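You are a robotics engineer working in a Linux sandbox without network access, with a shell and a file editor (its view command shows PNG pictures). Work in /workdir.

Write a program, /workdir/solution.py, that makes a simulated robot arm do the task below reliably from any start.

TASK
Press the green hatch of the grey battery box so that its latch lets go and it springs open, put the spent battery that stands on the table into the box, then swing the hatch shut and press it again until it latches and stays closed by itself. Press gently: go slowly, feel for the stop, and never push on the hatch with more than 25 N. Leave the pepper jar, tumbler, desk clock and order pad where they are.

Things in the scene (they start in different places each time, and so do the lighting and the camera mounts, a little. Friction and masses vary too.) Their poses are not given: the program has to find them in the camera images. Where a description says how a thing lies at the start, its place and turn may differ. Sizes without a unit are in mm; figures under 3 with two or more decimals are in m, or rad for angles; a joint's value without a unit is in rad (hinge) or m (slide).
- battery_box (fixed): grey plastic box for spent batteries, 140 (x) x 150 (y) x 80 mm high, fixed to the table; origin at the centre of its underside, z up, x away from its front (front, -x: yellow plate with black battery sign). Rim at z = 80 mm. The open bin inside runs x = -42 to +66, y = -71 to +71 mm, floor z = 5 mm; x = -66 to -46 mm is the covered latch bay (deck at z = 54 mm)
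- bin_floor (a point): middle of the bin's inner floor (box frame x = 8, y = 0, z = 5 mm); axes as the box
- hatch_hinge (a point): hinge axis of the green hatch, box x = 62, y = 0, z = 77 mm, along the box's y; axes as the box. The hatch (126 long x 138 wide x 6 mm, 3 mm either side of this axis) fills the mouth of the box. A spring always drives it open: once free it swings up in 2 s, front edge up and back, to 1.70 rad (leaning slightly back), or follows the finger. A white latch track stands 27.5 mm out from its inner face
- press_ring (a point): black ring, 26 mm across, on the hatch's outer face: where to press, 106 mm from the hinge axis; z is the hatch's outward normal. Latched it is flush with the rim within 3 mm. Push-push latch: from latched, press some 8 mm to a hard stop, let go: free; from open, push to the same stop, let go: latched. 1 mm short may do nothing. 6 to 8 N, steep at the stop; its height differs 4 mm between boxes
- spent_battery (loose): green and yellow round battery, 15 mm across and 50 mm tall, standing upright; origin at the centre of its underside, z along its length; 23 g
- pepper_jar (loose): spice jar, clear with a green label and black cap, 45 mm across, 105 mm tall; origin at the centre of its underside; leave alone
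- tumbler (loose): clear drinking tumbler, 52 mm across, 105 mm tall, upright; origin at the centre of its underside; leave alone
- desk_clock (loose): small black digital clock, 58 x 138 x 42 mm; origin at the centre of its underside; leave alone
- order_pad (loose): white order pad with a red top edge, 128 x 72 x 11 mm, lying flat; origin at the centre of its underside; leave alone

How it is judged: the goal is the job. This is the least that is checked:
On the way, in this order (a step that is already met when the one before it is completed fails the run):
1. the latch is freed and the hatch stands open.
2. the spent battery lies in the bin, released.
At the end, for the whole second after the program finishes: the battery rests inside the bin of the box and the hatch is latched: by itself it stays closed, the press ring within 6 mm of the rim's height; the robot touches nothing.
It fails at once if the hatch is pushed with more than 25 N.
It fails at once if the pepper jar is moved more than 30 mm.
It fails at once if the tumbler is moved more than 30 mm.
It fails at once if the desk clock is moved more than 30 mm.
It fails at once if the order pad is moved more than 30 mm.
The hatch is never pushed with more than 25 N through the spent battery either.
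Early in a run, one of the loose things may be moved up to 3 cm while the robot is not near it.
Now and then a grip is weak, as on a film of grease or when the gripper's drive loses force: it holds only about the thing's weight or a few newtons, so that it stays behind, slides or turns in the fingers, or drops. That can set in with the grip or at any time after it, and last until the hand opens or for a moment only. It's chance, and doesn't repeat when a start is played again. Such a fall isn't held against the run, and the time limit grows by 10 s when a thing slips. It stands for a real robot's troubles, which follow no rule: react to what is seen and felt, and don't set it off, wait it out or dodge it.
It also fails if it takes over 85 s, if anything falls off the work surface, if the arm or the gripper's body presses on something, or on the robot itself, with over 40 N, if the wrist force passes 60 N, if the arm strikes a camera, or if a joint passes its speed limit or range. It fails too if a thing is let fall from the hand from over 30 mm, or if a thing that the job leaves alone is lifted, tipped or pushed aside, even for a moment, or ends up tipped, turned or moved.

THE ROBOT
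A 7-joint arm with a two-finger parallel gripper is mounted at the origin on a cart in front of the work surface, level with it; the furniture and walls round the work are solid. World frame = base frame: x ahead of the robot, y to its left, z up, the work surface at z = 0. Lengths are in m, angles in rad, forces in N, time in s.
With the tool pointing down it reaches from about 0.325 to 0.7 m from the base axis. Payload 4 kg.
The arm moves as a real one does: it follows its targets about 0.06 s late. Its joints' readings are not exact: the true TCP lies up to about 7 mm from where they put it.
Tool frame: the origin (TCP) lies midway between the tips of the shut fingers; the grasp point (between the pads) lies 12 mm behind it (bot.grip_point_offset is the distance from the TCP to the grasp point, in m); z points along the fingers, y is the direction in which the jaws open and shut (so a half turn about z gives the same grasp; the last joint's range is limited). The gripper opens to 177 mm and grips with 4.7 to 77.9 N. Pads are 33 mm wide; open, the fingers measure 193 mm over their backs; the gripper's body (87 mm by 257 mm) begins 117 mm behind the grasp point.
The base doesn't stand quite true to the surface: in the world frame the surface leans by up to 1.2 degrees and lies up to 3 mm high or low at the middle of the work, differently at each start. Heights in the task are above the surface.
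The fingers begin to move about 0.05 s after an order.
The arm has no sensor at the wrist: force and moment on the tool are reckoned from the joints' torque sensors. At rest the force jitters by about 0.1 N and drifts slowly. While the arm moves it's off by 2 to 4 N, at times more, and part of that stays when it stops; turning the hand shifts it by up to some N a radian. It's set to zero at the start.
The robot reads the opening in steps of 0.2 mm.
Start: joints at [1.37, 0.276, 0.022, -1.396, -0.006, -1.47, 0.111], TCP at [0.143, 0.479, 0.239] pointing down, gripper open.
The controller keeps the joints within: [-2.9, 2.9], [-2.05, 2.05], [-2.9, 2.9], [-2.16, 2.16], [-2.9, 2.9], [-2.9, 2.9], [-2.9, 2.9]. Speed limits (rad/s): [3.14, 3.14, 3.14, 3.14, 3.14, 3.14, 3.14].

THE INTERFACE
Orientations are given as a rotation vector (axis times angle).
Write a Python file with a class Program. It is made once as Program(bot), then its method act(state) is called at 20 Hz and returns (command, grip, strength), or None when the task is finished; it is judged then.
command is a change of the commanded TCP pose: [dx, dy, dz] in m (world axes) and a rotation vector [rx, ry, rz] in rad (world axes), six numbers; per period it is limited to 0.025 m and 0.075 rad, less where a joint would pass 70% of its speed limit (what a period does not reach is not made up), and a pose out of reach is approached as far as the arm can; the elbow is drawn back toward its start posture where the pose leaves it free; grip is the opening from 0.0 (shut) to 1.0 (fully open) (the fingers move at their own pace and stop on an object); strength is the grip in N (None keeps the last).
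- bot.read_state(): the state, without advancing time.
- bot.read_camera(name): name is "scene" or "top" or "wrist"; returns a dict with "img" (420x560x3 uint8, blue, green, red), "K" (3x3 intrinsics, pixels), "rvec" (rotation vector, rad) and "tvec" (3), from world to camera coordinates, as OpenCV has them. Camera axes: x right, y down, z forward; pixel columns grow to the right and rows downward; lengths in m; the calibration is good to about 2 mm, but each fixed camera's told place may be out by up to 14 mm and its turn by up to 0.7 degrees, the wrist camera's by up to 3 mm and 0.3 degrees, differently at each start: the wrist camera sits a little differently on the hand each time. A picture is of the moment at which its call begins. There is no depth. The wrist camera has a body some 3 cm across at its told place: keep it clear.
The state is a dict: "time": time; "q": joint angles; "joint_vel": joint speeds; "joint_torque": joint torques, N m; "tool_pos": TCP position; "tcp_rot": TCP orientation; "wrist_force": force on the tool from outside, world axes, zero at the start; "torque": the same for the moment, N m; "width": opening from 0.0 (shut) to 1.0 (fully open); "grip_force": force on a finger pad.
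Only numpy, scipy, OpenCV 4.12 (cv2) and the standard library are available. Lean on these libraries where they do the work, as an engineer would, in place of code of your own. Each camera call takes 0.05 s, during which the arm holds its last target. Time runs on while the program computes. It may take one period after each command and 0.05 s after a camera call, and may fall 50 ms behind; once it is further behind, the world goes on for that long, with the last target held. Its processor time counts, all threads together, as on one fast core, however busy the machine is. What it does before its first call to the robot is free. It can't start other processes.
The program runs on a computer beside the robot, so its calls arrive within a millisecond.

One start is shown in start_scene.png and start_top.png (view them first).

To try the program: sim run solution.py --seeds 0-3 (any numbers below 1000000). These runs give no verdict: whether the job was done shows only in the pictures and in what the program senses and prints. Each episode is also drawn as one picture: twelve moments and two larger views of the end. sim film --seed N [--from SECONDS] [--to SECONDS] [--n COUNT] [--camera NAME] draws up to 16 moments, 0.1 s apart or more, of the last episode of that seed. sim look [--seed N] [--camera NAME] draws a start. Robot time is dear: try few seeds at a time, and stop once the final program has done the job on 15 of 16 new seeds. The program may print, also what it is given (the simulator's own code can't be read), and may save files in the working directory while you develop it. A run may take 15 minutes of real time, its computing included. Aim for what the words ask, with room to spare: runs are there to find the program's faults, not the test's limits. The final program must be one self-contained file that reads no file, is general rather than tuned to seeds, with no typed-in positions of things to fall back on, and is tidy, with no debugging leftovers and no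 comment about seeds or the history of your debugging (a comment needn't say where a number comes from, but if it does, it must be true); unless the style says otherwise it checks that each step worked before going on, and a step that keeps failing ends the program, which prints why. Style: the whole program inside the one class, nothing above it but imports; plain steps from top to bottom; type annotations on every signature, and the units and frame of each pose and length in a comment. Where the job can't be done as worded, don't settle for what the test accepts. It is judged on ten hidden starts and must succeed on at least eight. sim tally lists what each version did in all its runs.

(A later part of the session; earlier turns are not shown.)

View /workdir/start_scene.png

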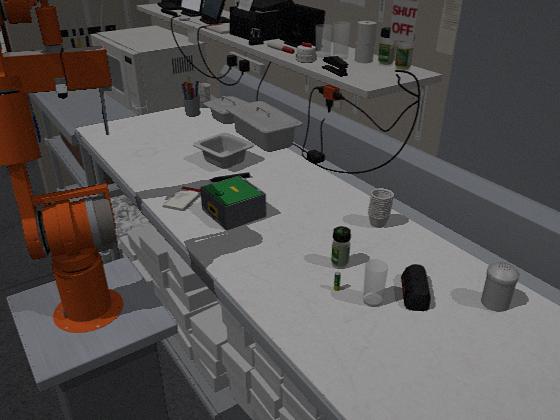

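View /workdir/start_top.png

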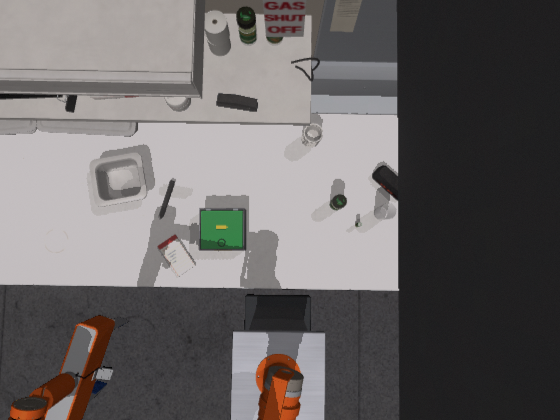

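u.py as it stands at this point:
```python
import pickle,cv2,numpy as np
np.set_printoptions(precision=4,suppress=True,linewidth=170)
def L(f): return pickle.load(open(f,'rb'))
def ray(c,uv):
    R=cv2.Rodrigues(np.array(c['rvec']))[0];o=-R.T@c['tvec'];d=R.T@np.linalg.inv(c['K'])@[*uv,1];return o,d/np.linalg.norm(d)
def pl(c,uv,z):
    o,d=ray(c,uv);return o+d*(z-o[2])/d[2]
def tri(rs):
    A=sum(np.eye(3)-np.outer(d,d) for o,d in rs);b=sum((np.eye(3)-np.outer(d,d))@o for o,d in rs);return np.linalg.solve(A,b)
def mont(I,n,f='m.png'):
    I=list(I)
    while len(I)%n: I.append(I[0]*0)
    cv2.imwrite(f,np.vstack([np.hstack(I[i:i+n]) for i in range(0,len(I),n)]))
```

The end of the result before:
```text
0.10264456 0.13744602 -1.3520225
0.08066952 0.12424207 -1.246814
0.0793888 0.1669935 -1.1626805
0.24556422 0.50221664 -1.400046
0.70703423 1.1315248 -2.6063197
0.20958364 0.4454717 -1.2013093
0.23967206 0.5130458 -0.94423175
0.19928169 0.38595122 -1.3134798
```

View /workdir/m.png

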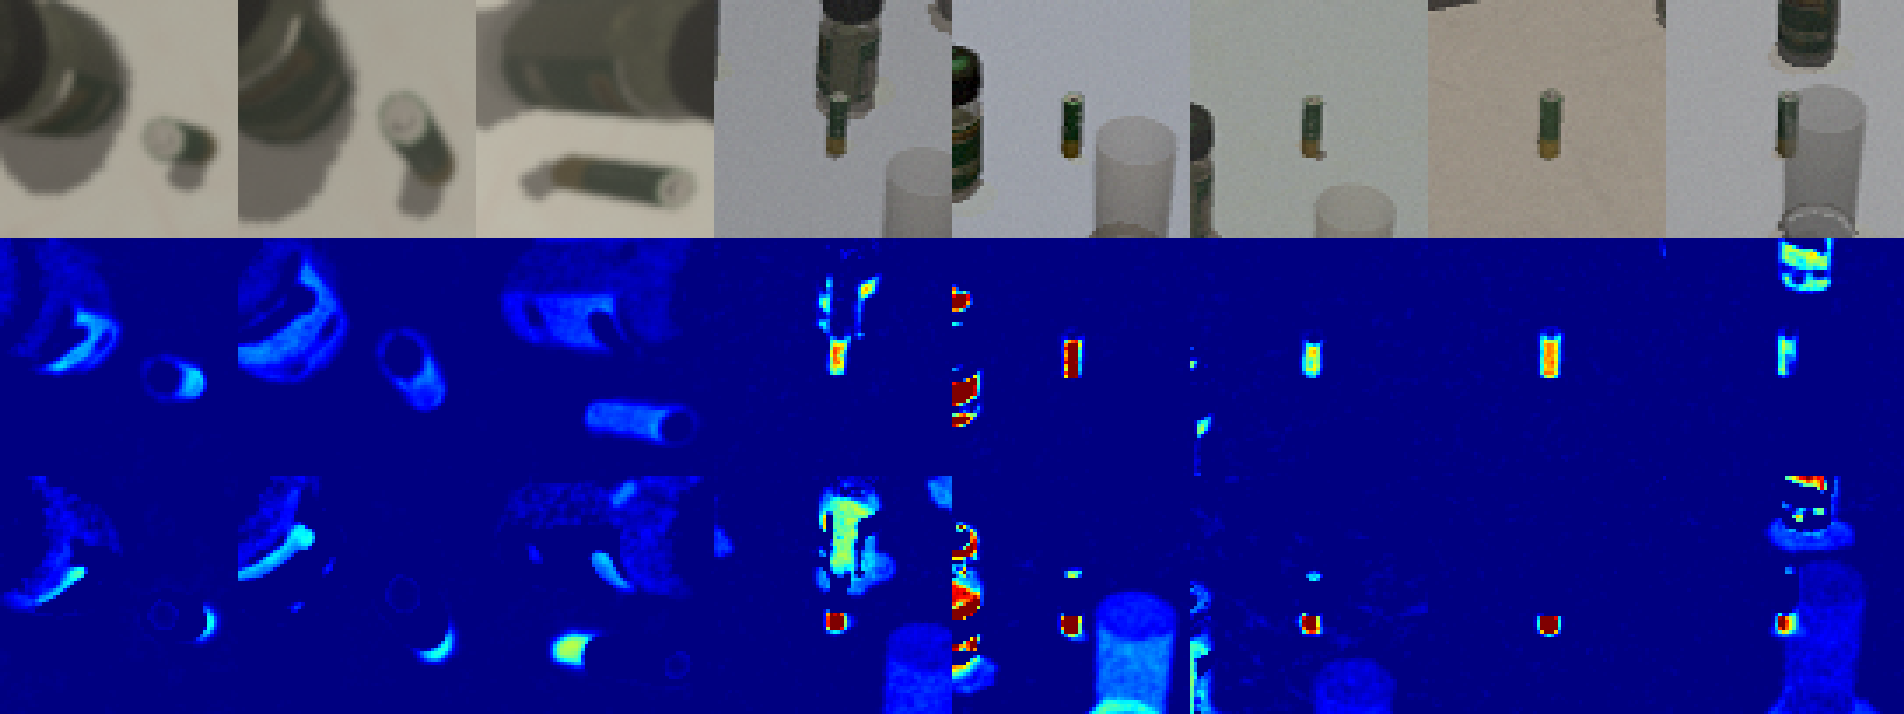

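```bash
cd /workdir; cat > solution.py <<'E'
from collections.abc import Generator, Sequence
from typing import Any

import cv2
import numpy as np
from numpy.typing import ArrayLike
from scipy import ndimage
from scipy.spatial.transform import Rotation, Slerp


class Program:
    """Opens the battery box, puts the spent battery in and latches the hatch again.

    Lengths are in m, angles in rad, forces in N and times in s throughout.
    Frames: world (robot base, z up), box (centre of its underside, x toward the hinge, z up)
    and tool (TCP, z along the fingers, y along the jaws' travel).
    The steps are generators that yield one command per control period.
    """

    PERIOD = 0.05  # s

    # The box. Lengths in m, box frame.
    RIM = 0.080  # height of the rim
    FLOOR = 0.005  # height of the bin's floor
    BIN_X = (-0.042, 0.066)  # extent of the bin in x
    BIN_Y = 0.071  # half width of the bin
    HINGE = np.array([0.062, 0.0, 0.077])
    HATCH = (0.126, 0.138)  # length, width
    RING = 0.106  # from the hinge to the press ring
    STOP = 0.072  # nominal height of the press ring at the hard stop
    OPEN = 1.70  # rad, angle of the open hatch

    # The battery. Lengths in m, across and along its own axis.
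    RADIUS = 0.0075
    LENGTH = 0.050
    BAND = 0.014  # yellow part at its foot

    # The hand. Lengths in m, tool frame.
    SPAN = 0.177  # full opening
    GAP = 0.046  # opening used round the battery
    HEEL = np.array([-0.0165, 0.0, 0.0])  # edge of the fingertips that pushes the hatch
    PARTS = (  # least x, greatest x, half width in y, distance of the underside behind the TCP
        (-0.018, 0.018, 0.038, 0.000),  # fingers, opened to GAP
        (-0.044, 0.044, 0.129, 0.128),  # body
        (-0.100, -0.044, 0.025, 0.110),  # bracket
        (0.044, 0.092, 0.030, 0.205),  # wrist camera
    )
    PRESS_TILT = 0.14  # rad; keeps the heel the only contact while the hatch dips
    SWING_TILT = 0.44  # rad; keeps the hand clear of the wall shelf when behind the hatch

    # Heights of the TCP in m above the table.
    TRAVEL = 0.228  # fingers clear the open hatch
    CARRY = 0.165  # a held battery clears the jar, the tumbler and the rim
    HOVER = 0.135  # fingers clear the jar and the tumbler

    def __init__(self, bot: Any) -> None:
        self.bot = bot
        self.state = bot.read_state()
        self.pos = np.array(self.state["tool_pos"])  # m, world: where the TCP is meant to be
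        self.rot = Rotation.from_rotvec(self.state["tcp_rot"])  # tool to world, likewise
        self.opening = 0.0  # m between the pads, as ordered
        self.strength = 30.0  # N
        self.box_pos = np.zeros(3)  # m, world; measured by find_box and open_hatch
        self.box_yaw = 0.0  # rad about world z; measured by find_box
        self.steps = self.job()

    def act(self, state: dict) -> tuple[np.ndarray, float, float] | None:
        self.state = state
        try:
            command = next(self.steps, None)
        except RuntimeError as reason:
            print(f"Stopped at {state['time']:.1f} s: {reason}.")
            return None
        return None if command is None else (command, self.opening / self.SPAN, self.strength)

    # ---------------------------------------------------------------- the job

    def job(self) -> Generator:
        yield from self.find_box()
        yield from self.open_hatch()
        yield from self.bin_battery()
        yield from self.shut_hatch()
        print("Done: the battery was seen in the bin and the hatch stays shut.")

    def find_box(self) -> Generator:
        """Places the box roughly with a fixed camera, then exactly with the wrist camera."""
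        for name in ("top", "scene"):
            rough = self.see_shut_hatch(self.look(name))
            if rough is None:
                continue
            self.box_pos[:2], self.box_yaw = rough
            yield from self.view_box()
            exact = self.see_shut_hatch(self.look("wrist"))
            if exact is not None:
                self.box_pos[:2], self.box_yaw = exact
                return
        raise RuntimeError("the shut hatch of the battery box is not to be seen")

    def open_hatch(self) -> Generator:
        hand = self.hand(self.box_yaw, self.PRESS_TILT)
        for force in (12.0, 14.0, 15.0):  # N
            yield from self.move([self.over_ring(0.025)], hand, 0.12)
            yield from self.settle()
            yield from self.press(force)
            if self.see_open_hatch(self.look("wrist")):
                return
        raise RuntimeError("the hatch did not open after three presses")

    def bin_battery(self) -> Generator:
        for _ in range(5):
            battery, obstacles = yield from self.find_battery()
            if not (yield from self.pick(battery, obstacles)):
                print("The battery is not in the hand: looking for it again.")
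                continue
            if (yield from self.carry()):
                yield from self.set_down()
            else:
                print("The battery slipped out on the way: looking for it again.")
            if (yield from self.check_bin()):
                return
        raise RuntimeError("the battery is not in the bin after five tries")

    def shut_hatch(self) -> Generator:
        self.opening = 0.0
        leaning = self.hand(self.box_yaw, self.SWING_TILT)
        pressing = self.hand(self.box_yaw, self.PRESS_TILT)
        # TCP path (m, world) that takes the heel round the hinge from behind the open hatch.
        angles = np.linspace(self.OPEN + 0.32, 0.26, 30)
        tilts = np.linspace(self.SWING_TILT, self.PRESS_TILT, 30)
        arc = [self.heel_at(self.on_hatch(a, self.RING), t) for a, t in zip(angles, tilts)]
        behind = self.heel_at([0.090, 0.0, self.TRAVEL], self.SWING_TILT)  # m, world
        for force in (12.0, 14.0, 15.0):  # N
            yield from self.move([behind], leaning)
            yield from self.move(arc[:1], leaning, 0.08)
            yield from self.move(arc + [self.over_ring(0.016)], pressing, 0.06)
            yield from self.press(force)
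            seen = self.see_shut_hatch(self.look("wrist"))
            if seen is not None and np.linalg.norm(seen[0] - self.box_pos[:2]) < 0.006:
                return
        raise RuntimeError("the hatch did not latch after three presses")

    # ---------------------------------------------------------------- parts of the steps

    def view_box(self, side: float = 0.0) -> Generator:
        """Holds the wrist camera over the box, shifted by side (m, along box y)."""
        yield from self.move([self.from_box([-0.06, side, self.TRAVEL])], self.hand(self.box_yaw))
        yield from self.wait(0.25)

    def press(self, force: float) -> Generator:
        """Presses the ring until the stop pushes back with force (N), then lets the hatch go."""
        if not (yield from self.feel_down(0.055, 0.010, force)):
            raise RuntimeError("no stop was felt under the press ring")
        heel = self.state["tool_pos"] + self.rot.apply(self.HEEL)  # m, world
        self.box_pos[2] = heel[2] - self.STOP
        yield from self.move([self.over_ring(0.012)], self.rot, 0.02)
        # A freed hatch follows the heel up and slides off it here (m, world).
        clear = self.heel_at(self.on_hatch(0.5, self.HATCH[0] + 0.045), self.PRESS_TILT)
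        yield from self.move([clear], self.rot, 0.08)
        yield from self.view_box()
        yield from self.wait(1.0)

    def find_battery(self) -> Generator[np.ndarray, None, tuple[tuple, np.ndarray]]:
        """Returns the battery's pose and the obstacles round it, seen by the wrist camera."""
        seen = [self.see_battery(self.look(name)) for name in ("scene", "top")]
        # Places to inspect as (distance in m, bearing in rad) from the base axis:
        # where the fixed cameras see it, then a sweep over all of the table within reach.
        places = [(np.hypot(*s[0][:2]), np.arctan2(s[0][1], s[0][0])) for s in seen if s]
        places += [(0.62, bearing) for bearing in (-0.1, -0.5, -0.9, 0.3)]
        for distance, bearing in places:
            # Stand off a little, so that the battery's coloured side shows.
            reach, yaw = np.clip(distance - 0.09, 0.38, 0.64), bearing + 0.12 / distance
            view = [reach * np.cos(yaw), reach * np.sin(yaw), self.TRAVEL + self.box_pos[2]]
            yield from self.move([self.above(self.pos, view[2]), view], self.hand(yaw))
            yield from self.wait(0.25)
            camera = self.look("wrist")
            battery = self.see_battery(camera)
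            if battery is not None:
                return battery, self.see_obstacles(camera, battery[0])
        raise RuntimeError("the battery is not to be seen on the table within reach")

    def pick(self, battery: tuple, obstacles: np.ndarray) -> Generator[np.ndarray, None, bool]:
        """Grips the battery, standing or lying, and lifts it. Returns whether it is held."""
        self.opening = self.GAP
        yaw = self.choose_yaw(battery, obstacles)
        path = [self.above(battery[0], self.pos[2]), self.above(battery[0], self.HOVER)]
        yield from self.move(path, self.hand(yaw))
        yield from self.settle()
        battery = self.see_battery(self.look("wrist"))
        if battery is None or np.linalg.norm((battery[0] - self.pos)[:2]) > 0.02:
            return False
        centre, axis = battery
        standing = axis[2] > 0.5
        if standing:
            grasp = np.array([*centre[:2], 0.022])  # m, world
        else:
            # Gripped just behind its middle, so that its end will clear the bin's front wall.
            yaw = self.choose_yaw(battery, obstacles)
            grasp = np.array([*centre[:2], 0.022]) - self.hand(yaw).apply([0.005, 0.0, 0.0])
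        yield from self.move([[*grasp[:2], self.HOVER]], self.hand(yaw))
        arrived = yield from self.move([grasp], self.rot, 0.08, guard=9.0)
        if arrived:
            if not standing:
                yield from self.feel_down(0.04, 0.015, 5.0)
                yield from self.move([self.pos + [0.0, 0.0, 0.006]], self.rot)
            self.opening = 0.0
            yield from self.wait(0.6)
        yield from self.move([[*grasp[:2], self.HOVER], self.above(grasp, self.CARRY)], self.rot, 0.14)
        return arrived and self.holding()

    def carry(self) -> Generator[np.ndarray, None, bool]:
        """Brings the battery over the bin from the side. Returns whether it is still held."""
        x, y, _ = self.to_box(self.pos)  # m, box
        side = np.copysign(0.14, y)  # m, box y: the fingers pass the open hatch here
        over = -0.013  # m, box x: fingers clear the front wall, the body clears the latch track
        path = [[over, side, self.CARRY], [over, 0.0, self.CARRY]]
        if abs(y) < abs(side):
            path.insert(0, [x, side, self.CARRY])
        yield from self.move(self.from_box(path), self.hand(self.box_yaw), 0.2)
        yield from self.settle()
        return self.holding()

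    def set_down(self) -> Generator:
        """Lowers the battery to the bin's floor, lets go and withdraws."""
        x, y, _ = self.to_box(self.pos)  # m, box
        if not (yield from self.move([self.from_box([x, y, 0.055])], self.rot, 0.07, guard=9.0)):
            raise RuntimeError("something blocks the way down into the bin")
        yield from self.feel_down(0.039, 0.02, 4.0)
        self.opening = self.GAP
        yield from self.wait(0.5)
        yield from self.move([self.from_box([x, y, self.TRAVEL])], self.rot, 0.15)

    def check_bin(self) -> Generator[np.ndarray, None, bool]:
        """Looks into the bin from either side. Returns whether the battery is there."""
        for side in (0.11, -0.11):  # m, box y
            yield from self.view_box(side)
            if self.see_battery(self.look("wrist"), in_bin=True) is not None:
                return True
        return False

    def holding(self) -> bool:
        return abs(self.state["width"] * self.SPAN - 2 * self.RADIUS) < 0.005

    def choose_yaw(self, battery: tuple, obstacles: np.ndarray) -> float:
        """The turn of the hand (rad about world z) that grips the battery with room all round."""
        centre, axis = battery
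        bearing = np.arctan2(centre[1], centre[0])
        if axis[2] > 0.5:
            yaws = bearing + np.linspace(-1.6, 1.6, 33)
        else:
            yaws = np.arctan2(axis[1], axis[0]) + np.pi * np.arange(-2, 3)
            yaws = yaws[abs(yaws - bearing) < 2.0]
        room = np.full(len(yaws), 0.045)  # m; more than this is no better
        for i, yaw in enumerate(yaws):
            x, y, _ = self.hand(yaw).inv().apply(obstacles - centre).T  # m, tool
            for back, front, half, underside in self.PARTS:
                dx, dy = np.maximum(back - x, x - front), abs(y) - half
                gap = np.hypot(dx.clip(0), dy.clip(0))
                room[i] = gap[obstacles[:, 2] > underside - 0.01].min(initial=room[i])
        best = np.argmax(room - 0.004 * abs(yaws - bearing))
        if room[best] < 0.003:
            raise RuntimeError("there is no room to grip the battery without touching other things")
        return float(yaws[best])

    # ---------------------------------------------------------------- motion

    def command(self, pos: np.ndarray, rot: Rotation) -> np.ndarray:
        """The command that takes the target to pos (m, world) and rot (tool to world)."""
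        change = np.concatenate([pos - self.pos, (rot * self.rot.inv()).as_rotvec()])
        self.pos, self.rot = pos, rot
        return change

    def wait(self, seconds: float) -> Generator:
        for _ in range(round(seconds / self.PERIOD)):
            yield np.zeros(6)

    def move(
        self, path: Sequence | np.ndarray, rot: Rotation, speed: float = 0.25, guard: float = np.inf
    ) -> Generator[np.ndarray, None, bool]:
        """Eases the TCP through path (m, world) at a mean speed (m/s) while turning to rot.

        Stops and returns False if the upward force on the hand grows by more than guard (N).
        """
        points = np.vstack([self.pos, *path])
        along = np.append(0.0, np.cumsum(np.linalg.norm(np.diff(points, axis=0), axis=1) + 1e-9))
        turn = (rot * self.rot.inv()).magnitude()
        duration = max(along[-1] / speed, turn / 0.9) + 0.2
        share = np.linspace(0.0, 1.0, int(duration / self.PERIOD) + 2)[1:]
        share = share**2 * (3 - 2 * share)
        turning = Slerp([0.0, 1.0], Rotation.concatenate([self.rot, rot]))
        unloaded = self.state["wrist_force"][2]
        for s in share:
            pos = np.array([np.interp(s * along[-1], along, column) for column in points.T])
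            yield self.command(pos, turning(s))
            if self.state["wrist_force"][2] - unloaded > guard:
                return False
        return True

    def settle(self) -> Generator:
        """Trims away the difference between the meant and the measured pose."""
        yield from self.wait(0.25)
        shift = self.pos - self.state["tool_pos"]  # m, world
        turn = (self.rot * Rotation.from_rotvec(self.state["tcp_rot"]).inv()).as_rotvec()
        for _ in range(3):
            yield np.concatenate([shift, turn]) / 3
        yield from self.wait(0.2)

    def feel_down(self, depth: float, speed: float, force: float) -> Generator[np.ndarray, None, bool]:
        """Sinks by at most depth (m, world z) at speed (m/s), slower once it touches.

        Returns whether force (N) was met. The force reading shifts when the joints start
        to move, so its zero is taken during the first half second of the descent.
        """
        bottom = self.pos[2] - depth
        readings = [self.state["wrist_force"][2]]
        while self.pos[2] > bottom:
            load = readings[-1] - np.median(readings[:11])
            if load > force:
                return True
            step = (0.004 if load > 3.0 else speed) * self.PERIOD
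            yield self.command(self.pos - [0.0, 0.0, step], self.rot)
            readings.append(self.state["wrist_force"][2])
        return False

    # ---------------------------------------------------------------- geometry

    @staticmethod
    def hand(yaw: float, tilt: float = 0.0) -> Rotation:
        """Tool to world: pointing down, turned by yaw, fingertips swung outward by tilt (rad)."""
        return Rotation.from_euler("ZYX", [yaw, -tilt, np.pi])

    @staticmethod
    def above(point: np.ndarray, height: float) -> np.ndarray:
        """The place at height over point (m, world), drawn in to the arm's reach at that height."""
        reach = np.interp(height, [0.135, 0.24], [0.75, 0.69])  # m from the base axis
        return np.append(point[:2] * min(1.0, reach / np.hypot(*point[:2])), height)

    def from_box(self, points: ArrayLike) -> np.ndarray:
        """Box frame to world (m)."""
        return Rotation.from_euler("z", self.box_yaw).apply(points) + self.box_pos

    def to_box(self, points: np.ndarray) -> np.ndarray:
        """World to box frame (m)."""
        return Rotation.from_euler("z", -self.box_yaw).apply(points - self.box_pos)

    def on_hatch(self, angle: float, radius: float, y: float = 0.0) -> np.ndarray:
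        """The point (m, box) at radius from the hinge, with the hatch open by angle (rad)."""
        return self.HINGE + [-radius * np.cos(angle), y, radius * np.sin(angle)]

    def heel_at(self, point: ArrayLike, tilt: float) -> np.ndarray:
        """The TCP position (m, world) that puts the heel at point (m, box) at this tilt (rad)."""
        return self.from_box(point) - self.hand(self.box_yaw, tilt).apply(self.HEEL)

    def over_ring(self, height: float) -> np.ndarray:
        """The TCP position (m, world) with the heel at height (m) over the shut hatch's ring."""
        return self.heel_at([self.HINGE[0] - self.RING, 0.0, self.RIM + height], self.PRESS_TILT)

    @staticmethod
    def project(camera: dict, points: np.ndarray) -> np.ndarray:
        """Pixels (column, row) of points (m, world), in an array of any shape."""
        pixels = (points - camera["place"]) @ (camera["K"] @ camera["turn"]).T
        return pixels[..., :2] / pixels[..., 2:]

    @staticmethod
    def unproject(camera: dict, pixels: np.ndarray, height: float) -> np.ndarray:
        """Points (m, world) where the rays of pixels (column, row) meet the plane z = height."""
        rays = np.insert(pixels, 2, 1, axis=-1) @ np.linalg.inv(camera["K"] @ camera["turn"]).T
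        return camera["place"] + rays * (height - camera["place"][2]) / rays[..., 2:]

    # ---------------------------------------------------------------- vision

    def look(self, name: str) -> dict:
        """A picture, with maps of how green, yellow and dark it is compared with the table."""
        camera = dict(self.bot.read_camera(name))
        camera["turn"] = Rotation.from_rotvec(camera["rvec"]).as_matrix()  # world to camera
        camera["place"] = -camera["turn"].T @ camera["tvec"]  # m, world
        image = cv2.GaussianBlur(camera["img"].astype(np.float32), (0, 0), 0.7) + 10
        sample = image[::6, ::6].reshape(-1, 3)
        light = sample.sum(axis=1)
        table = np.median(sample[light >= np.percentile(light, 75)], axis=0)
        blue, green, red = cv2.split(np.log(image / table))
        camera["green"] = (green - np.maximum(red, blue)).clip(0)
        camera["yellow"] = (np.minimum(red, green) - blue - 2 * (green - red).clip(0)).clip(0)
        camera["dark"] = -(red + green + blue) / 3
        return camera

    def sample(self, camera: dict, channel: str, points: np.ndarray) -> np.ndarray:
        """One of the camera's maps, read where points (m, world) appear."""
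        pixels = np.moveaxis(self.project(camera, points), -1, 0)
        return ndimage.map_coordinates(camera[channel], pixels[::-1], order=1, mode="nearest")

    def see_shut_hatch(self, camera: dict) -> tuple[np.ndarray, float] | None:
        """The box's x, y (m, world) and yaw (rad), if a level green patch of the hatch's size shows."""
        mask = (camera["green"] > 0.15).astype(np.uint8)
        contours, _ = cv2.findContours(mask, cv2.RETR_EXTERNAL, cv2.CHAIN_APPROX_NONE)
        for contour in sorted(contours, key=cv2.contourArea, reverse=True)[:3]:
            outline = self.unproject(camera, contour[:, 0], self.box_pos[2] + self.RIM)
            centre, size, degrees = cv2.minAreaRect(outline[:, :2].astype(np.float32))
            quarters = round(degrees / 90)  # the box's front is the side that faces the robot
            size = size[::-1] if quarters % 2 else size
            if np.allclose(size, self.HATCH, atol=0.014):
                yaw = np.radians(degrees - 90 * quarters)
                offset = self.HATCH[0] / 2 - self.HINGE[0]  # m, box x: hatch's middle to origin
                return centre + offset * np.array([np.cos(yaw), np.sin(yaw)]), yaw
        return None

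    def see_open_hatch(self, camera: dict) -> bool:
        """Whether green shows where the open hatch stands, and none over the mouth of the box."""
        shares = []
        for angle in (self.OPEN, 0.0):
            points = [self.on_hatch(angle, r, y) for r in (0.04, 0.06, 0.08) for y in (-0.045, 0.045)]
            shares.append(np.mean(self.sample(camera, "green", self.from_box(points)) > 0.08))
        return shares[0] > 0.6 and shares[1] < 0.2

    def see_battery(self, camera: dict, in_bin: bool = False) -> tuple | None:
        """The battery's centre (m, world) and unit axis (world), on the table or else in the bin.

        Every yellow patch beside green is compared with a standing and a lying battery.
        """
        ground = self.box_pos[2] + self.FLOOR if in_bin else 0.0  # m, world z
        meeting = np.minimum(camera["yellow"], cv2.dilate(camera["green"], np.ones((9, 9))))
        meeting = cv2.GaussianBlur(meeting, (0, 0), 1.0)
        rows, columns = np.nonzero((meeting == cv2.dilate(meeting, np.ones((13, 13)))) & (meeting > 0.015))
        order = np.argsort(-meeting[rows, columns])
        feet = self.unproject(camera, np.column_stack([columns, rows])[order], ground + self.RADIUS)
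        x, y, _ = self.to_box(feet).T  # m, box
        if in_bin:
            wanted = (x > self.BIN_X[0] - 0.004) & (x < self.BIN_X[1] + 0.004) & (abs(y) < self.BIN_Y + 0.004)
        else:
            in_reach = (feet[:, 0] > 0.27) & (np.hypot(feet[:, 0], feet[:, 1]) < 0.8)
            wanted = in_reach & (np.maximum(abs(x), abs(y)) > 0.07)
        turns = np.linspace(0, 2 * np.pi, 24, endpoint=False)
        lying = np.column_stack([np.cos(turns), np.sin(turns), np.zeros(24)])
        best, found = 0.55, None
        for foot in feet[wanted][:10]:
            poses = [(np.append(foot[:2], ground + self.LENGTH / 2), np.array([0.0, 0.0, 1.0]))]
            body = foot + lying[:, None] * np.linspace(0.012, 0.036, 5)[:, None]
            greenest = np.argsort(-self.sample(camera, "green", body).sum(axis=1))[:4]
            poses += [(foot + axis * (self.LENGTH / 2 - 0.7 * self.BAND), axis) for axis in lying[greenest]]
            for centre, axis in poses:
                score, centre = self.match_battery(camera, centre, axis)
                if score > best:
                    best, found = score, (centre, axis)
        return found

    def match_battery(self, camera: dict, centre: np.ndarray, axis: np.ndarray) -> tuple[float, np.ndarray]:
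        """Draws a battery in this pose and slides the drawing a few pixels over the picture.

        Returns the best correlation (at most 1) and the centre (m, world) that gives it.
        """
        fine, margin, slide = 4, 5, 7  # oversampling; border and search range in pixels
        turns = np.linspace(0, 2 * np.pi, 20, endpoint=False)
        across = np.linalg.svd(axis[None])[2][1:]
        ring = self.RADIUS * np.column_stack([np.cos(turns), np.sin(turns)]) @ across
        stations = np.array([0.0, self.BAND, self.LENGTH]) - self.LENGTH / 2  # m along the axis
        rings = self.project(camera, centre + ring + stations[:, None, None] * axis)
        corner = np.floor(rings.min(axis=(0, 1))) - margin
        size = (np.ceil(rings.max(axis=(0, 1))) + margin + 1 - corner).astype(int)
        rings = ((rings - corner + 0.5) * fine).astype(np.int32)

        # Painted from far to near, in the channels green, yellow, dark.
        layers = [(rings[:2], (0, 1, 0.8)), (rings[1:], (1, 0, 1)), (rings[2], (0, 0, 0.2))]
        if (camera["place"] - centre) @ axis < self.LENGTH / 2:
            layers = [layers[1], layers[0]]
        drawing = np.zeros((size[1] * fine, size[0] * fine, 3), np.float32)
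        for outline, colour in layers:
            cv2.fillConvexPoly(drawing, cv2.convexHull(outline.reshape(-1, 2)), colour)
        drawing = cv2.resize(drawing, tuple(size), interpolation=cv2.INTER_AREA)
        disc = cv2.getStructuringElement(cv2.MORPH_ELLIPSE, (2 * margin - 1,) * 2)
        mask = cv2.dilate((drawing[..., 2] > 0).astype(np.float32), disc)
        drawing = cv2.GaussianBlur(drawing, (0, 0), 1.0)

        scores = np.zeros((2 * slide + 1,) * 2)
        for channel, template in zip(("green", "yellow", "dark"), cv2.split(drawing)):
            window = cv2.getRectSubPix(camera[channel], tuple(size + 2 * slide), tuple(corner + (size - 1) / 2))
            score = cv2.matchTemplate(window, template, cv2.TM_CCOEFF_NORMED, mask=mask)
            scores += np.where(abs(score) <= 1, score, 0) / 3  # a blank window has no correlation
        _, best, _, shift = cv2.minMaxLoc(scores)
        return best, self.unproject(camera, self.project(camera, centre) + shift - slide, centre[2])

    def see_obstacles(self, camera: dict, centre: np.ndarray) -> np.ndarray:
        """Points (m, world) on the upper edges of what stands round centre (m, world)."""
        edge = np.linspace(-1.0, 1.0, 15)
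        rim = [[0.070 * u, 0.075 * v, self.RIM] for u in edge for v in edge]
        hatch = [self.on_hatch(self.OPEN, self.HATCH[0], v * self.HATCH[1] / 2) for v in edge]
        track = [self.on_hatch(self.OPEN - 0.25, self.HATCH[0], 0.015 * v) for v in edge]
        shelf = [[0.76, y, 0.39] for y in np.arange(-0.07, 0.5, 0.01)]  # front edge of the wall shelf
        points = [self.from_box(rim + hatch + track), shelf]

        # The jar and the tumbler: upright cylinders whose outline is darker inside than outside.
        tall, radius = 0.105, 0.026  # m
        steps = np.arange(-0.14, 0.14, 0.004)
        spots = np.stack(np.meshgrid(centre[0] + steps, centre[1] + steps, [0.0]), axis=-1).reshape(-1, 1, 3)
        turns = np.linspace(0, 2 * np.pi, 24, endpoint=False)
        normals = np.column_stack([np.cos(turns), np.sin(turns), np.zeros(24)])
        far_side = ((spots - camera["place"]) * normals).sum(axis=-1, keepdims=True) > -radius
        ends = spots + far_side * [0.0, 0.0, tall]
        inside = self.sample(camera, "dark", ends + 0.017 * normals)
        outside = self.sample(camera, "dark", ends + 0.031 * normals)
        scores = ((inside - outside) / 0.08).clip(0, 1).mean(axis=1)
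        for _ in range(3):
            if scores.max() < 0.65:
                break
            spot = spots[np.argmax(scores)]
            points.append(spot + radius * normals + [0.0, 0.0, tall])
            scores[np.linalg.norm(spots - spot, axis=-1)[:, 0] < 2 * radius] = 0
        return np.vstack(points)
E
cat > off.py <<'E'
from u import *
import solution,time
class Bot:
    def read_state(s): return dict(tool_pos=np.zeros(3),tcp_rot=np.zeros(3))
    def read_camera(s,n): return s.c
def mk():
    p=solution.Program(Bot());m=p.match_battery;p.S=[]
    def mb(c,ce,ax):
        r=m(c,ce,ax);p.S.append((r[0],r[1],ax));return r
    p.match_battery=mb;return p
def cam(p,c): p.bot.c=c;return p.look('')
def bat(p,c,**k):
    p.S=[];t=time.process_time();r=p.see_battery(c,**k);t=time.process_time()-t
    if not p.S: return r,'none'
    b=max(p.S,key=lambda s:s[0]);n=np.linalg.norm
    o=max([s[0] for s in p.S if n((s[1]-b[1])[:2])>.04],default=0);a=max([s[0] for s in p.S if s[2][2]!=b[2][2]],default=0)
    return r,f'best {b[0]:.2f} other {o:.2f} altpose {a:.2f} {b[1]} {b[2].round(2)} n={len(p.S)} {t*1e3:.0f}ms'
if __name__=='__main__':
    for k in range(14):
        d=L(f'd/start{k}.pkl');p=mk();t=cam(p,d['top']);s=cam(p,d['scene']);h=p.see_shut_hatch(t);print(k,h,p.see_shut_hatch(s));p.box_pos[:2],p.box_yaw=h
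        print('  ',bat(p,s)[1]);print('  ',bat(p,t)[1])
    log,P=L('d/p1.pkl');p=mk();p.box_pos[:2],p.box_yaw=p.see_shut_hatch(cam(p,P['box']['wrist']))
    for k in('box','open','bat','bat2'):
        c=cam(p,P[k]['wrist']);r,s=bat(p,c);print(k,s,p.see_open_hatch(c))
        if r: print(p.see_obstacles(c,r[0])[255+57:].reshape(-1,24,3).mean(1))
E
python3 off.py
```

```text
0 (array([0.6242, 0.1481]), np.float64(-0.2974641748013816)) (array([0.6337, 0.1706]), np.float64(-0.33341778162383284))
   best 0.93 other 0.50 altpose 0.86 [ 0.6489 -0.2478  0.025 ] [0. 0. 1.] n=45 130ms
   best 0.83 other 0.58 altpose 0.58 [ 0.6429 -0.2565  0.025 ] [0. 0. 1.] n=45 125ms
1 (array([0.5277, 0.1393]), np.float64(0.26781353790984813)) (array([0.5418, 0.126 ]), np.float64(0.25314095175259743))
   best 0.87 other 0.64 altpose 0.80 [ 0.557  -0.1867  0.025 ] [0. 0. 1.] n=45 134ms
   best 0.71 other 0.58 altpose 0.58 [ 0.5376 -0.1722  0.025 ] [0. 0. 1.] n=20 57ms
2 (array([0.5121, 0.0749]), np.float64(-0.2467609165976355)) (array([0.4983, 0.0892]), np.float64(-0.24713242756970155))
   best 0.89 other 0.57 altpose 0.81 [ 0.6988 -0.1267  0.025 ] [0. 0. 1.] n=45 135ms
   best 0.64 other 0.59 altpose 0.59 [ 0.7122 -0.1404  0.025 ] [0. 0. 1.] n=35 101ms
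3 (array([ 0.5377, -0.0423]), np.float64(0.04754842764216779)) (array([ 0.5242, -0.0418]), np.float64(0.06501816102065312))
   best 0.89 other 0.60 altpose 0.83 [ 0.639  -0.2313  0.025 ] [0. 0. 1.] n=50 149ms
   best 0.83 other 0.56 altpose 0.56 [ 0.6487 -0.2427  0.025 ] [0. 0. 1.] n=30 85ms
4 (array([0.5268, 0.0296]), np.float64(-0.2609000382990297)) (array([0.5273, 0.0341]), np.float64(-0.26910270761452826))
   best 0.78 other 0.54 altpose 0.72 [ 0.6077 -0.1694  0.0075] [0.71 0.71 0.  ] n=50 149ms
   best 0.74 other 0.56 altpose 0.56 [ 0.5939 -0.185   0.025 ] [0. 0. 1.] n=40 109ms
5 (array([0.4883, 0.0663]), np.float64(-0.13698728067733235)) (array([0.4786, 0.0572]), np.float64(-0.13245418102785397))
   best 0.86 other 0.58 altpose 0.81 [ 0.5401 -0.2088  0.025 ] [0. 0. 1.] n=50 145ms
   best 0.77 other 0.55 altpose 0.55 [ 0.5442 -0.2009  0.025 ] [0. 0. 1.] n=50 138ms
6 (array([0.4611, 0.1479]), np.float64(-0.07540580836893958)) (array([0.4702, 0.1835]), np.float64(-0.08279621355196397))
   best 0.92 other 0.50 altpose 0.85 [ 0.603  -0.1274  0.025 ] [0. 0. 1.] n=50 148ms
   best 0.78 other 0.60 altpose 0.62 [ 0.5879 -0.1595  0.025 ] [0. 0. 1.] n=40 114ms
7 (array([0.4033, 0.2454]), np.float64(-0.1540869054045131)) None
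   best 0.88 other 0.49 altpose 0.81 [ 0.5352 -0.2664  0.025 ] [0. 0. 1.] n=50 142ms
   best 0.85 other 0.58 altpose 0.58 [ 0.5488 -0.2651  0.025 ] [0. 0. 1.] n=50 146ms
8 (array([0.3957, 0.2919]), np.float64(0.16534738299412702)) (array([0.4035, 0.2804]), np.float64(0.1713086027781604))
   best 0.93 other 0.54 altpose 0.86 [ 0.6133 -0.1517  0.025 ] [0. 0. 1.] n=50 149ms
   best 0.74 other 0.50 altpose 0.50 [ 0.5991 -0.1577  0.025 ] [0. 0. 1.] n=40 118ms
9 (array([0.4634, 0.1655]), np.float64(0.15933825959998585)) (array([0.4503, 0.1866]), np.float64(0.16044518586232048))
   best 0.92 other 0.62 altpose 0.87 [ 0.6765 -0.2221  0.025 ] [0. 0. 1.] n=50 150ms
   best 0.82 other 0.58 altpose 0.60 [ 0.684  -0.2384  0.025 ] [0. 0. 1.] n=50 143ms
10 (array([0.4824, 0.0082]), np.float64(-0.2135383814730605)) (array([0.5038, 0.0307]), np.float64(-0.2245492209999931))
   best 0.95 other 0.48 altpose 0.85 [ 0.4359 -0.2249  0.025 ] [0. 0. 1.] n=35 102ms
   none
11 (array([0.4005, 0.1847]), np.float64(-0.2822933444936907)) (array([0.3899, 0.1598]), np.float64(-0.27092630717096))
   best 0.88 other 0.64 altpose 0.81 [ 0.471  -0.2753  0.025 ] [0. 0. 1.] n=50 153ms
   best 0.68 other 0.61 altpose 0.61 [ 0.472  -0.2671  0.025 ] [0. 0. 1.] n=25 74ms
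12 (array([0.5213, 0.1704]), np.float64(-0.20037131356954524)) (array([0.5158, 0.1433]), np.float64(-0.17818891274389373))
   best 0.89 other 0.61 altpose 0.81 [ 0.4339 -0.2591  0.025 ] [0. 0. 1.] n=50 155ms
   best 0.84 other 0.60 altpose 0.60 [ 0.4301 -0.2449  0.025 ] [0. 0. 1.] n=50 146ms
13 (array([0.5069, 0.0671]), np.float64(-0.14611233583637984)) (array([0.4955, 0.0615]), np.float64(-0.15505709498962897))
   best 0.87 other 0.60 altpose 0.80 [ 0.519 -0.265  0.025] [0. 0. 1.] n=50 146ms
   best 0.58 other 0.40 altpose 0.27 [ 0.6306 -0.1925  0.0075] [ 0.5  -0.87  0.  ] n=10 31ms
box best 0.93 other 0.62 altpose 0.79 [ 0.5775 -0.1939  0.025 ] [0. 0. 1.] n=35 146ms False
Traceback (most recent call last):
  File "/workdir/off.py", line 25, in <module>
    if r: print(p.see_obstacles(c,r[0])[255+57:].reshape(-1,24,3).mean(1))
                ~~~~~~~~~~~~~~~~~~~~~~~~~~~~~~~~~~~~~~~~^^^^^^^^^
ValueError: cannot reshape array of size 219 into shape (24,3)
```

```bash
cd /workdir; python3 - <<'E'
s=open('solution.py').read()
def R(a,b):
    global s
    assert s.count(a)==1,a
    s=s.replace(a,b)
R("best, found = 0.55","best, found = 0.7")
R("SWING_TILT = 0.44","SWING_TILT = 0.52")
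R("leaning = self.hand(self.box_yaw, self.SWING_TILT)","leaning = self.hand(0.0, self.SWING_TILT)  # the long body parallel to the wall shelf")
R("""        tilts = np.linspace(self.SWING_TILT, self.PRESS_TILT, 30)
        arc = [self.heel_at(self.on_hatch(a, self.RING), t) for a, t in zip(angles, tilts)]
        behind = self.heel_at([0.090, 0.0, self.TRAVEL], self.SWING_TILT)""","""        hands = Slerp([0, 29], Rotation.concatenate([leaning, pressing]))
        arc = [self.heel_at(self.on_hatch(a, self.RING), hands(i)) for i, a in enumerate(angles)]
        behind = self.heel_at([0.085, 0.0, self.TRAVEL], leaning)""")
R("self.OPEN + 0.32","self.OPEN + 0.36")
R("self.HATCH[0] + 0.045), self.PRESS_TILT)","self.HATCH[0] + 0.045), self.rot)")
R('''point: ArrayLike, tilt: float) -> np.ndarray:
        """The TCP position (m, world) that puts the heel at point (m, box) at this tilt (rad)."""
        return self.from_box(point) - self.hand(self.box_yaw, tilt).apply(self.HEEL)''','''point: ArrayLike, hand: Rotation) -> np.ndarray:
        """The TCP position (m, world) that puts the heel of hand (tool to world) at point (m, box)."""
        return self.from_box(point) - hand.apply(self.HEEL)''')
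R("        return self.heel_at([self.HINGE[0] - self.RING, 0.0, self.RIM + height], self.PRESS_TILT)","        hand = self.hand(self.box_yaw, self.PRESS_TILT)\n        return self.heel_at([self.HINGE[0] - self.RING, 0.0, self.RIM + height], hand)")
open('solution.py','w').write(s)
E
cat > hooks.txt <<'E'

import pickle
np.set_printoptions(precision=4,suppress=True,linewidth=170)
Base=Program
class Program(Base):
    def __init__(s,bot):
        s.log=[];s.pics=[];s.tag='';super().__init__(bot)
    def say(s,*a): print(f"{s.state['time']:.1f}",*a)
    def look(s,n):
        c=super().look(n);s.pics.append((n,s.tag,s.state,{k:c[k] for k in('img','K','rvec','tvec')},s.box_pos.copy(),s.box_yaw));return c
    def act(s,st):
        s.log.append((s.tag,s.pos.copy(),st));r=super().act(st)
        if r is None:
            f=f'd/r{s.pics[0][3]["tvec"][0]:.5f}.pkl';print(f);pickle.dump((s.log,s.pics),open('/workdir/'+f,'wb'))
        return r
    def match_battery(s,*a):
        r=super().match_battery(*a);s.sc=max(s.sc,r[0]);return r
    def see_battery(s,*a,**k):
        s.sc=0;r=super().see_battery(*a,**k);s.say('bat',s.pics[-1][0],k or '',round(s.sc,2),*(r or ()));return r
    def choose_yaw(s,b,o):
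        r=super().choose_yaw(b,o);t=o[o[:,2]==.105];s.say('yaw',round(r,2),*t.reshape(-1,24,3).mean(1)[:,:2]);return r
    def feel_down(s,*a):
        r=yield from super().feel_down(*a);s.say('feel',r,s.state['tool_pos'],s.state['wrist_force'].round(1),'box',s.box_pos);return r
def wrap(n):
    f=getattr(Base,n)
    def g(s,*a,**k):
        o=s.tag;s.tag=n;r=yield from f(s,*a,**k);s.tag=o;return r
    setattr(Program,n,g)
for n in 'find_box open_hatch shut_hatch press find_battery pick carry set_down check_bin'.split(): wrap(n)
E
cat solution.py hooks.txt > dev.py; sim run dev.py --seeds 0-1
```

```text
seed 0: ran (44.81 s, 0.31 s of it while the program computed)
  peaks (forces smoothed over 0.04 s; joint_speed as a share of its limit): {'wrist_N': 17.91, 'joint_speed': 0.38}
  printed:
    8.9 feel True [0.5892 0.1625 0.0782] [-2.2 -4.1 11.8] box [0.6152 0.1554 0.    ]
    13.2 bat scene  0.91 [ 0.652 -0.267  0.025] [0. 0. 1.]
    13.2 bat top  0.85 [ 0.6463 -0.2737  0.025 ] [0. 0. 1.]
    15.2 bat wrist  0.91 [ 0.6474 -0.2663  0.025 ] [0. 0. 1.]
    15.2 yaw -1.49 [ 0.5274 -0.3783] [ 0.5314 -0.1343] [ 0.6514 -0.3463]
    17.7 bat wrist  0.87 [ 0.6492 -0.264   0.025 ] [0. 0. 1.]
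    27.7 feel True [0.6025 0.1594 0.0335] [ 1.4 -3.6  4.4] box [0.6152 0.1554 0.0039]
    30.7 bat wrist {'in_bin': True} 0.71 [0.603  0.1596 0.0339] [0. 0. 1.]
    39.2 feel True [0.5874 0.1652 0.0779] [ 0.1  1.5 16.5] box [0.6152 0.1554 0.0039]
    Done: the battery was seen in the bin and the hatch stays shut.
    d/r0.02982.pkl
seed 1: ran (43.5 s, 0.2 s of it while the program computed)
  peaks (forces smoothed over 0.04 s; joint_speed as a share of its limit): {'wrist_N': 19.35, 'joint_speed': 0.38}
  printed:
    9.1 feel True [0.5109 0.1223 0.0758] [-7.6  1.  12.4] box [0.5374 0.1305 0.    ]
    13.3 bat scene  0.77 [ 0.5865 -0.1891  0.0075] [0.7071 0.7071 0.    ]
    13.3 bat top  0.76 [ 0.5612 -0.183   0.025 ] [0. 0. 1.]
    14.8 bat wrist  0.9 [ 0.5772 -0.1948  0.025 ] [0. 0. 1.]
    14.8 yaw 0.57 [ 0.6172 -0.1628] [ 0.4612 -0.0628]
    16.8 bat wrist  0.9 [ 0.5758 -0.1975  0.025 ] [0. 0. 1.]
    26.4 feel True [0.525  0.1261 0.0261] [-3.6  0.5  9.8] box [0.5374 0.1305 0.0015]
    29.5 bat wrist {'in_bin': True} 0.76 [0.5236 0.1298 0.0315] [0. 0. 1.]
    37.9 feel True [0.5087 0.1219 0.0754] [-4.   5.3 17.8] box [0.5374 0.1305 0.0015]
    Done: the battery was seen in the bin and the hatch stays shut.
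    d/r0.03031.pkl
seed 0 drawn, picture: /workdir/pics/film_17_0.png
seed 1 drawn, picture: /workdir/pics/film_17_1.png
2 run
```

View /workdir/pics/film_17_0.png

```bash
cd /workdir; cat > show.py <<'E'
from u import *
import sys
I=[];G=[]
for f in sys.argv[1:]:
    log,P=L(f'd/r{f}.pkl')
    for n,t,st,c,*_ in P:
        if n=='wrist': I.append(cv2.putText(c['img'][:330].copy(),f'{t} {st["time"]:.1f}',(5,20),0,.6,(0,0,255),2))
    g=np.full((330,1900,3),255,np.uint8);T=np.array([s['time'] for _,_,s in log]);k=1880/T[-1]
    for v in range(-10,25,5): cv2.line(g,(0,220-v*10),(1900,220-v*10),(0,0,0) if v==0 else (220,220,220))
    for t in range(0,int(T[-1]),2): cv2.putText(g,str(t),(int(t*k),325),0,.4,(0,0,0))
    for y,col in [([s['wrist_force'][i]*10 for _,_,s in log],c) for i,c in enumerate([(0,0,255),(0,170,0),(255,0,0)])]+[([s['tool_pos'][2]*800 for _,_,s in log],(120,120,120)),([s['grip_force']*3 for _,_,s in log],(200,0,200))]:
        cv2.polylines(g,[np.int32(np.c_[T*k,220-np.array(y)])],False,col)
    G.append(g)
mont(I,4);mont(G,1,'m2.png')
E
python3 show.py 0.02982 0.03031
```

View /workdir/m.png

View /workdir/m2.png

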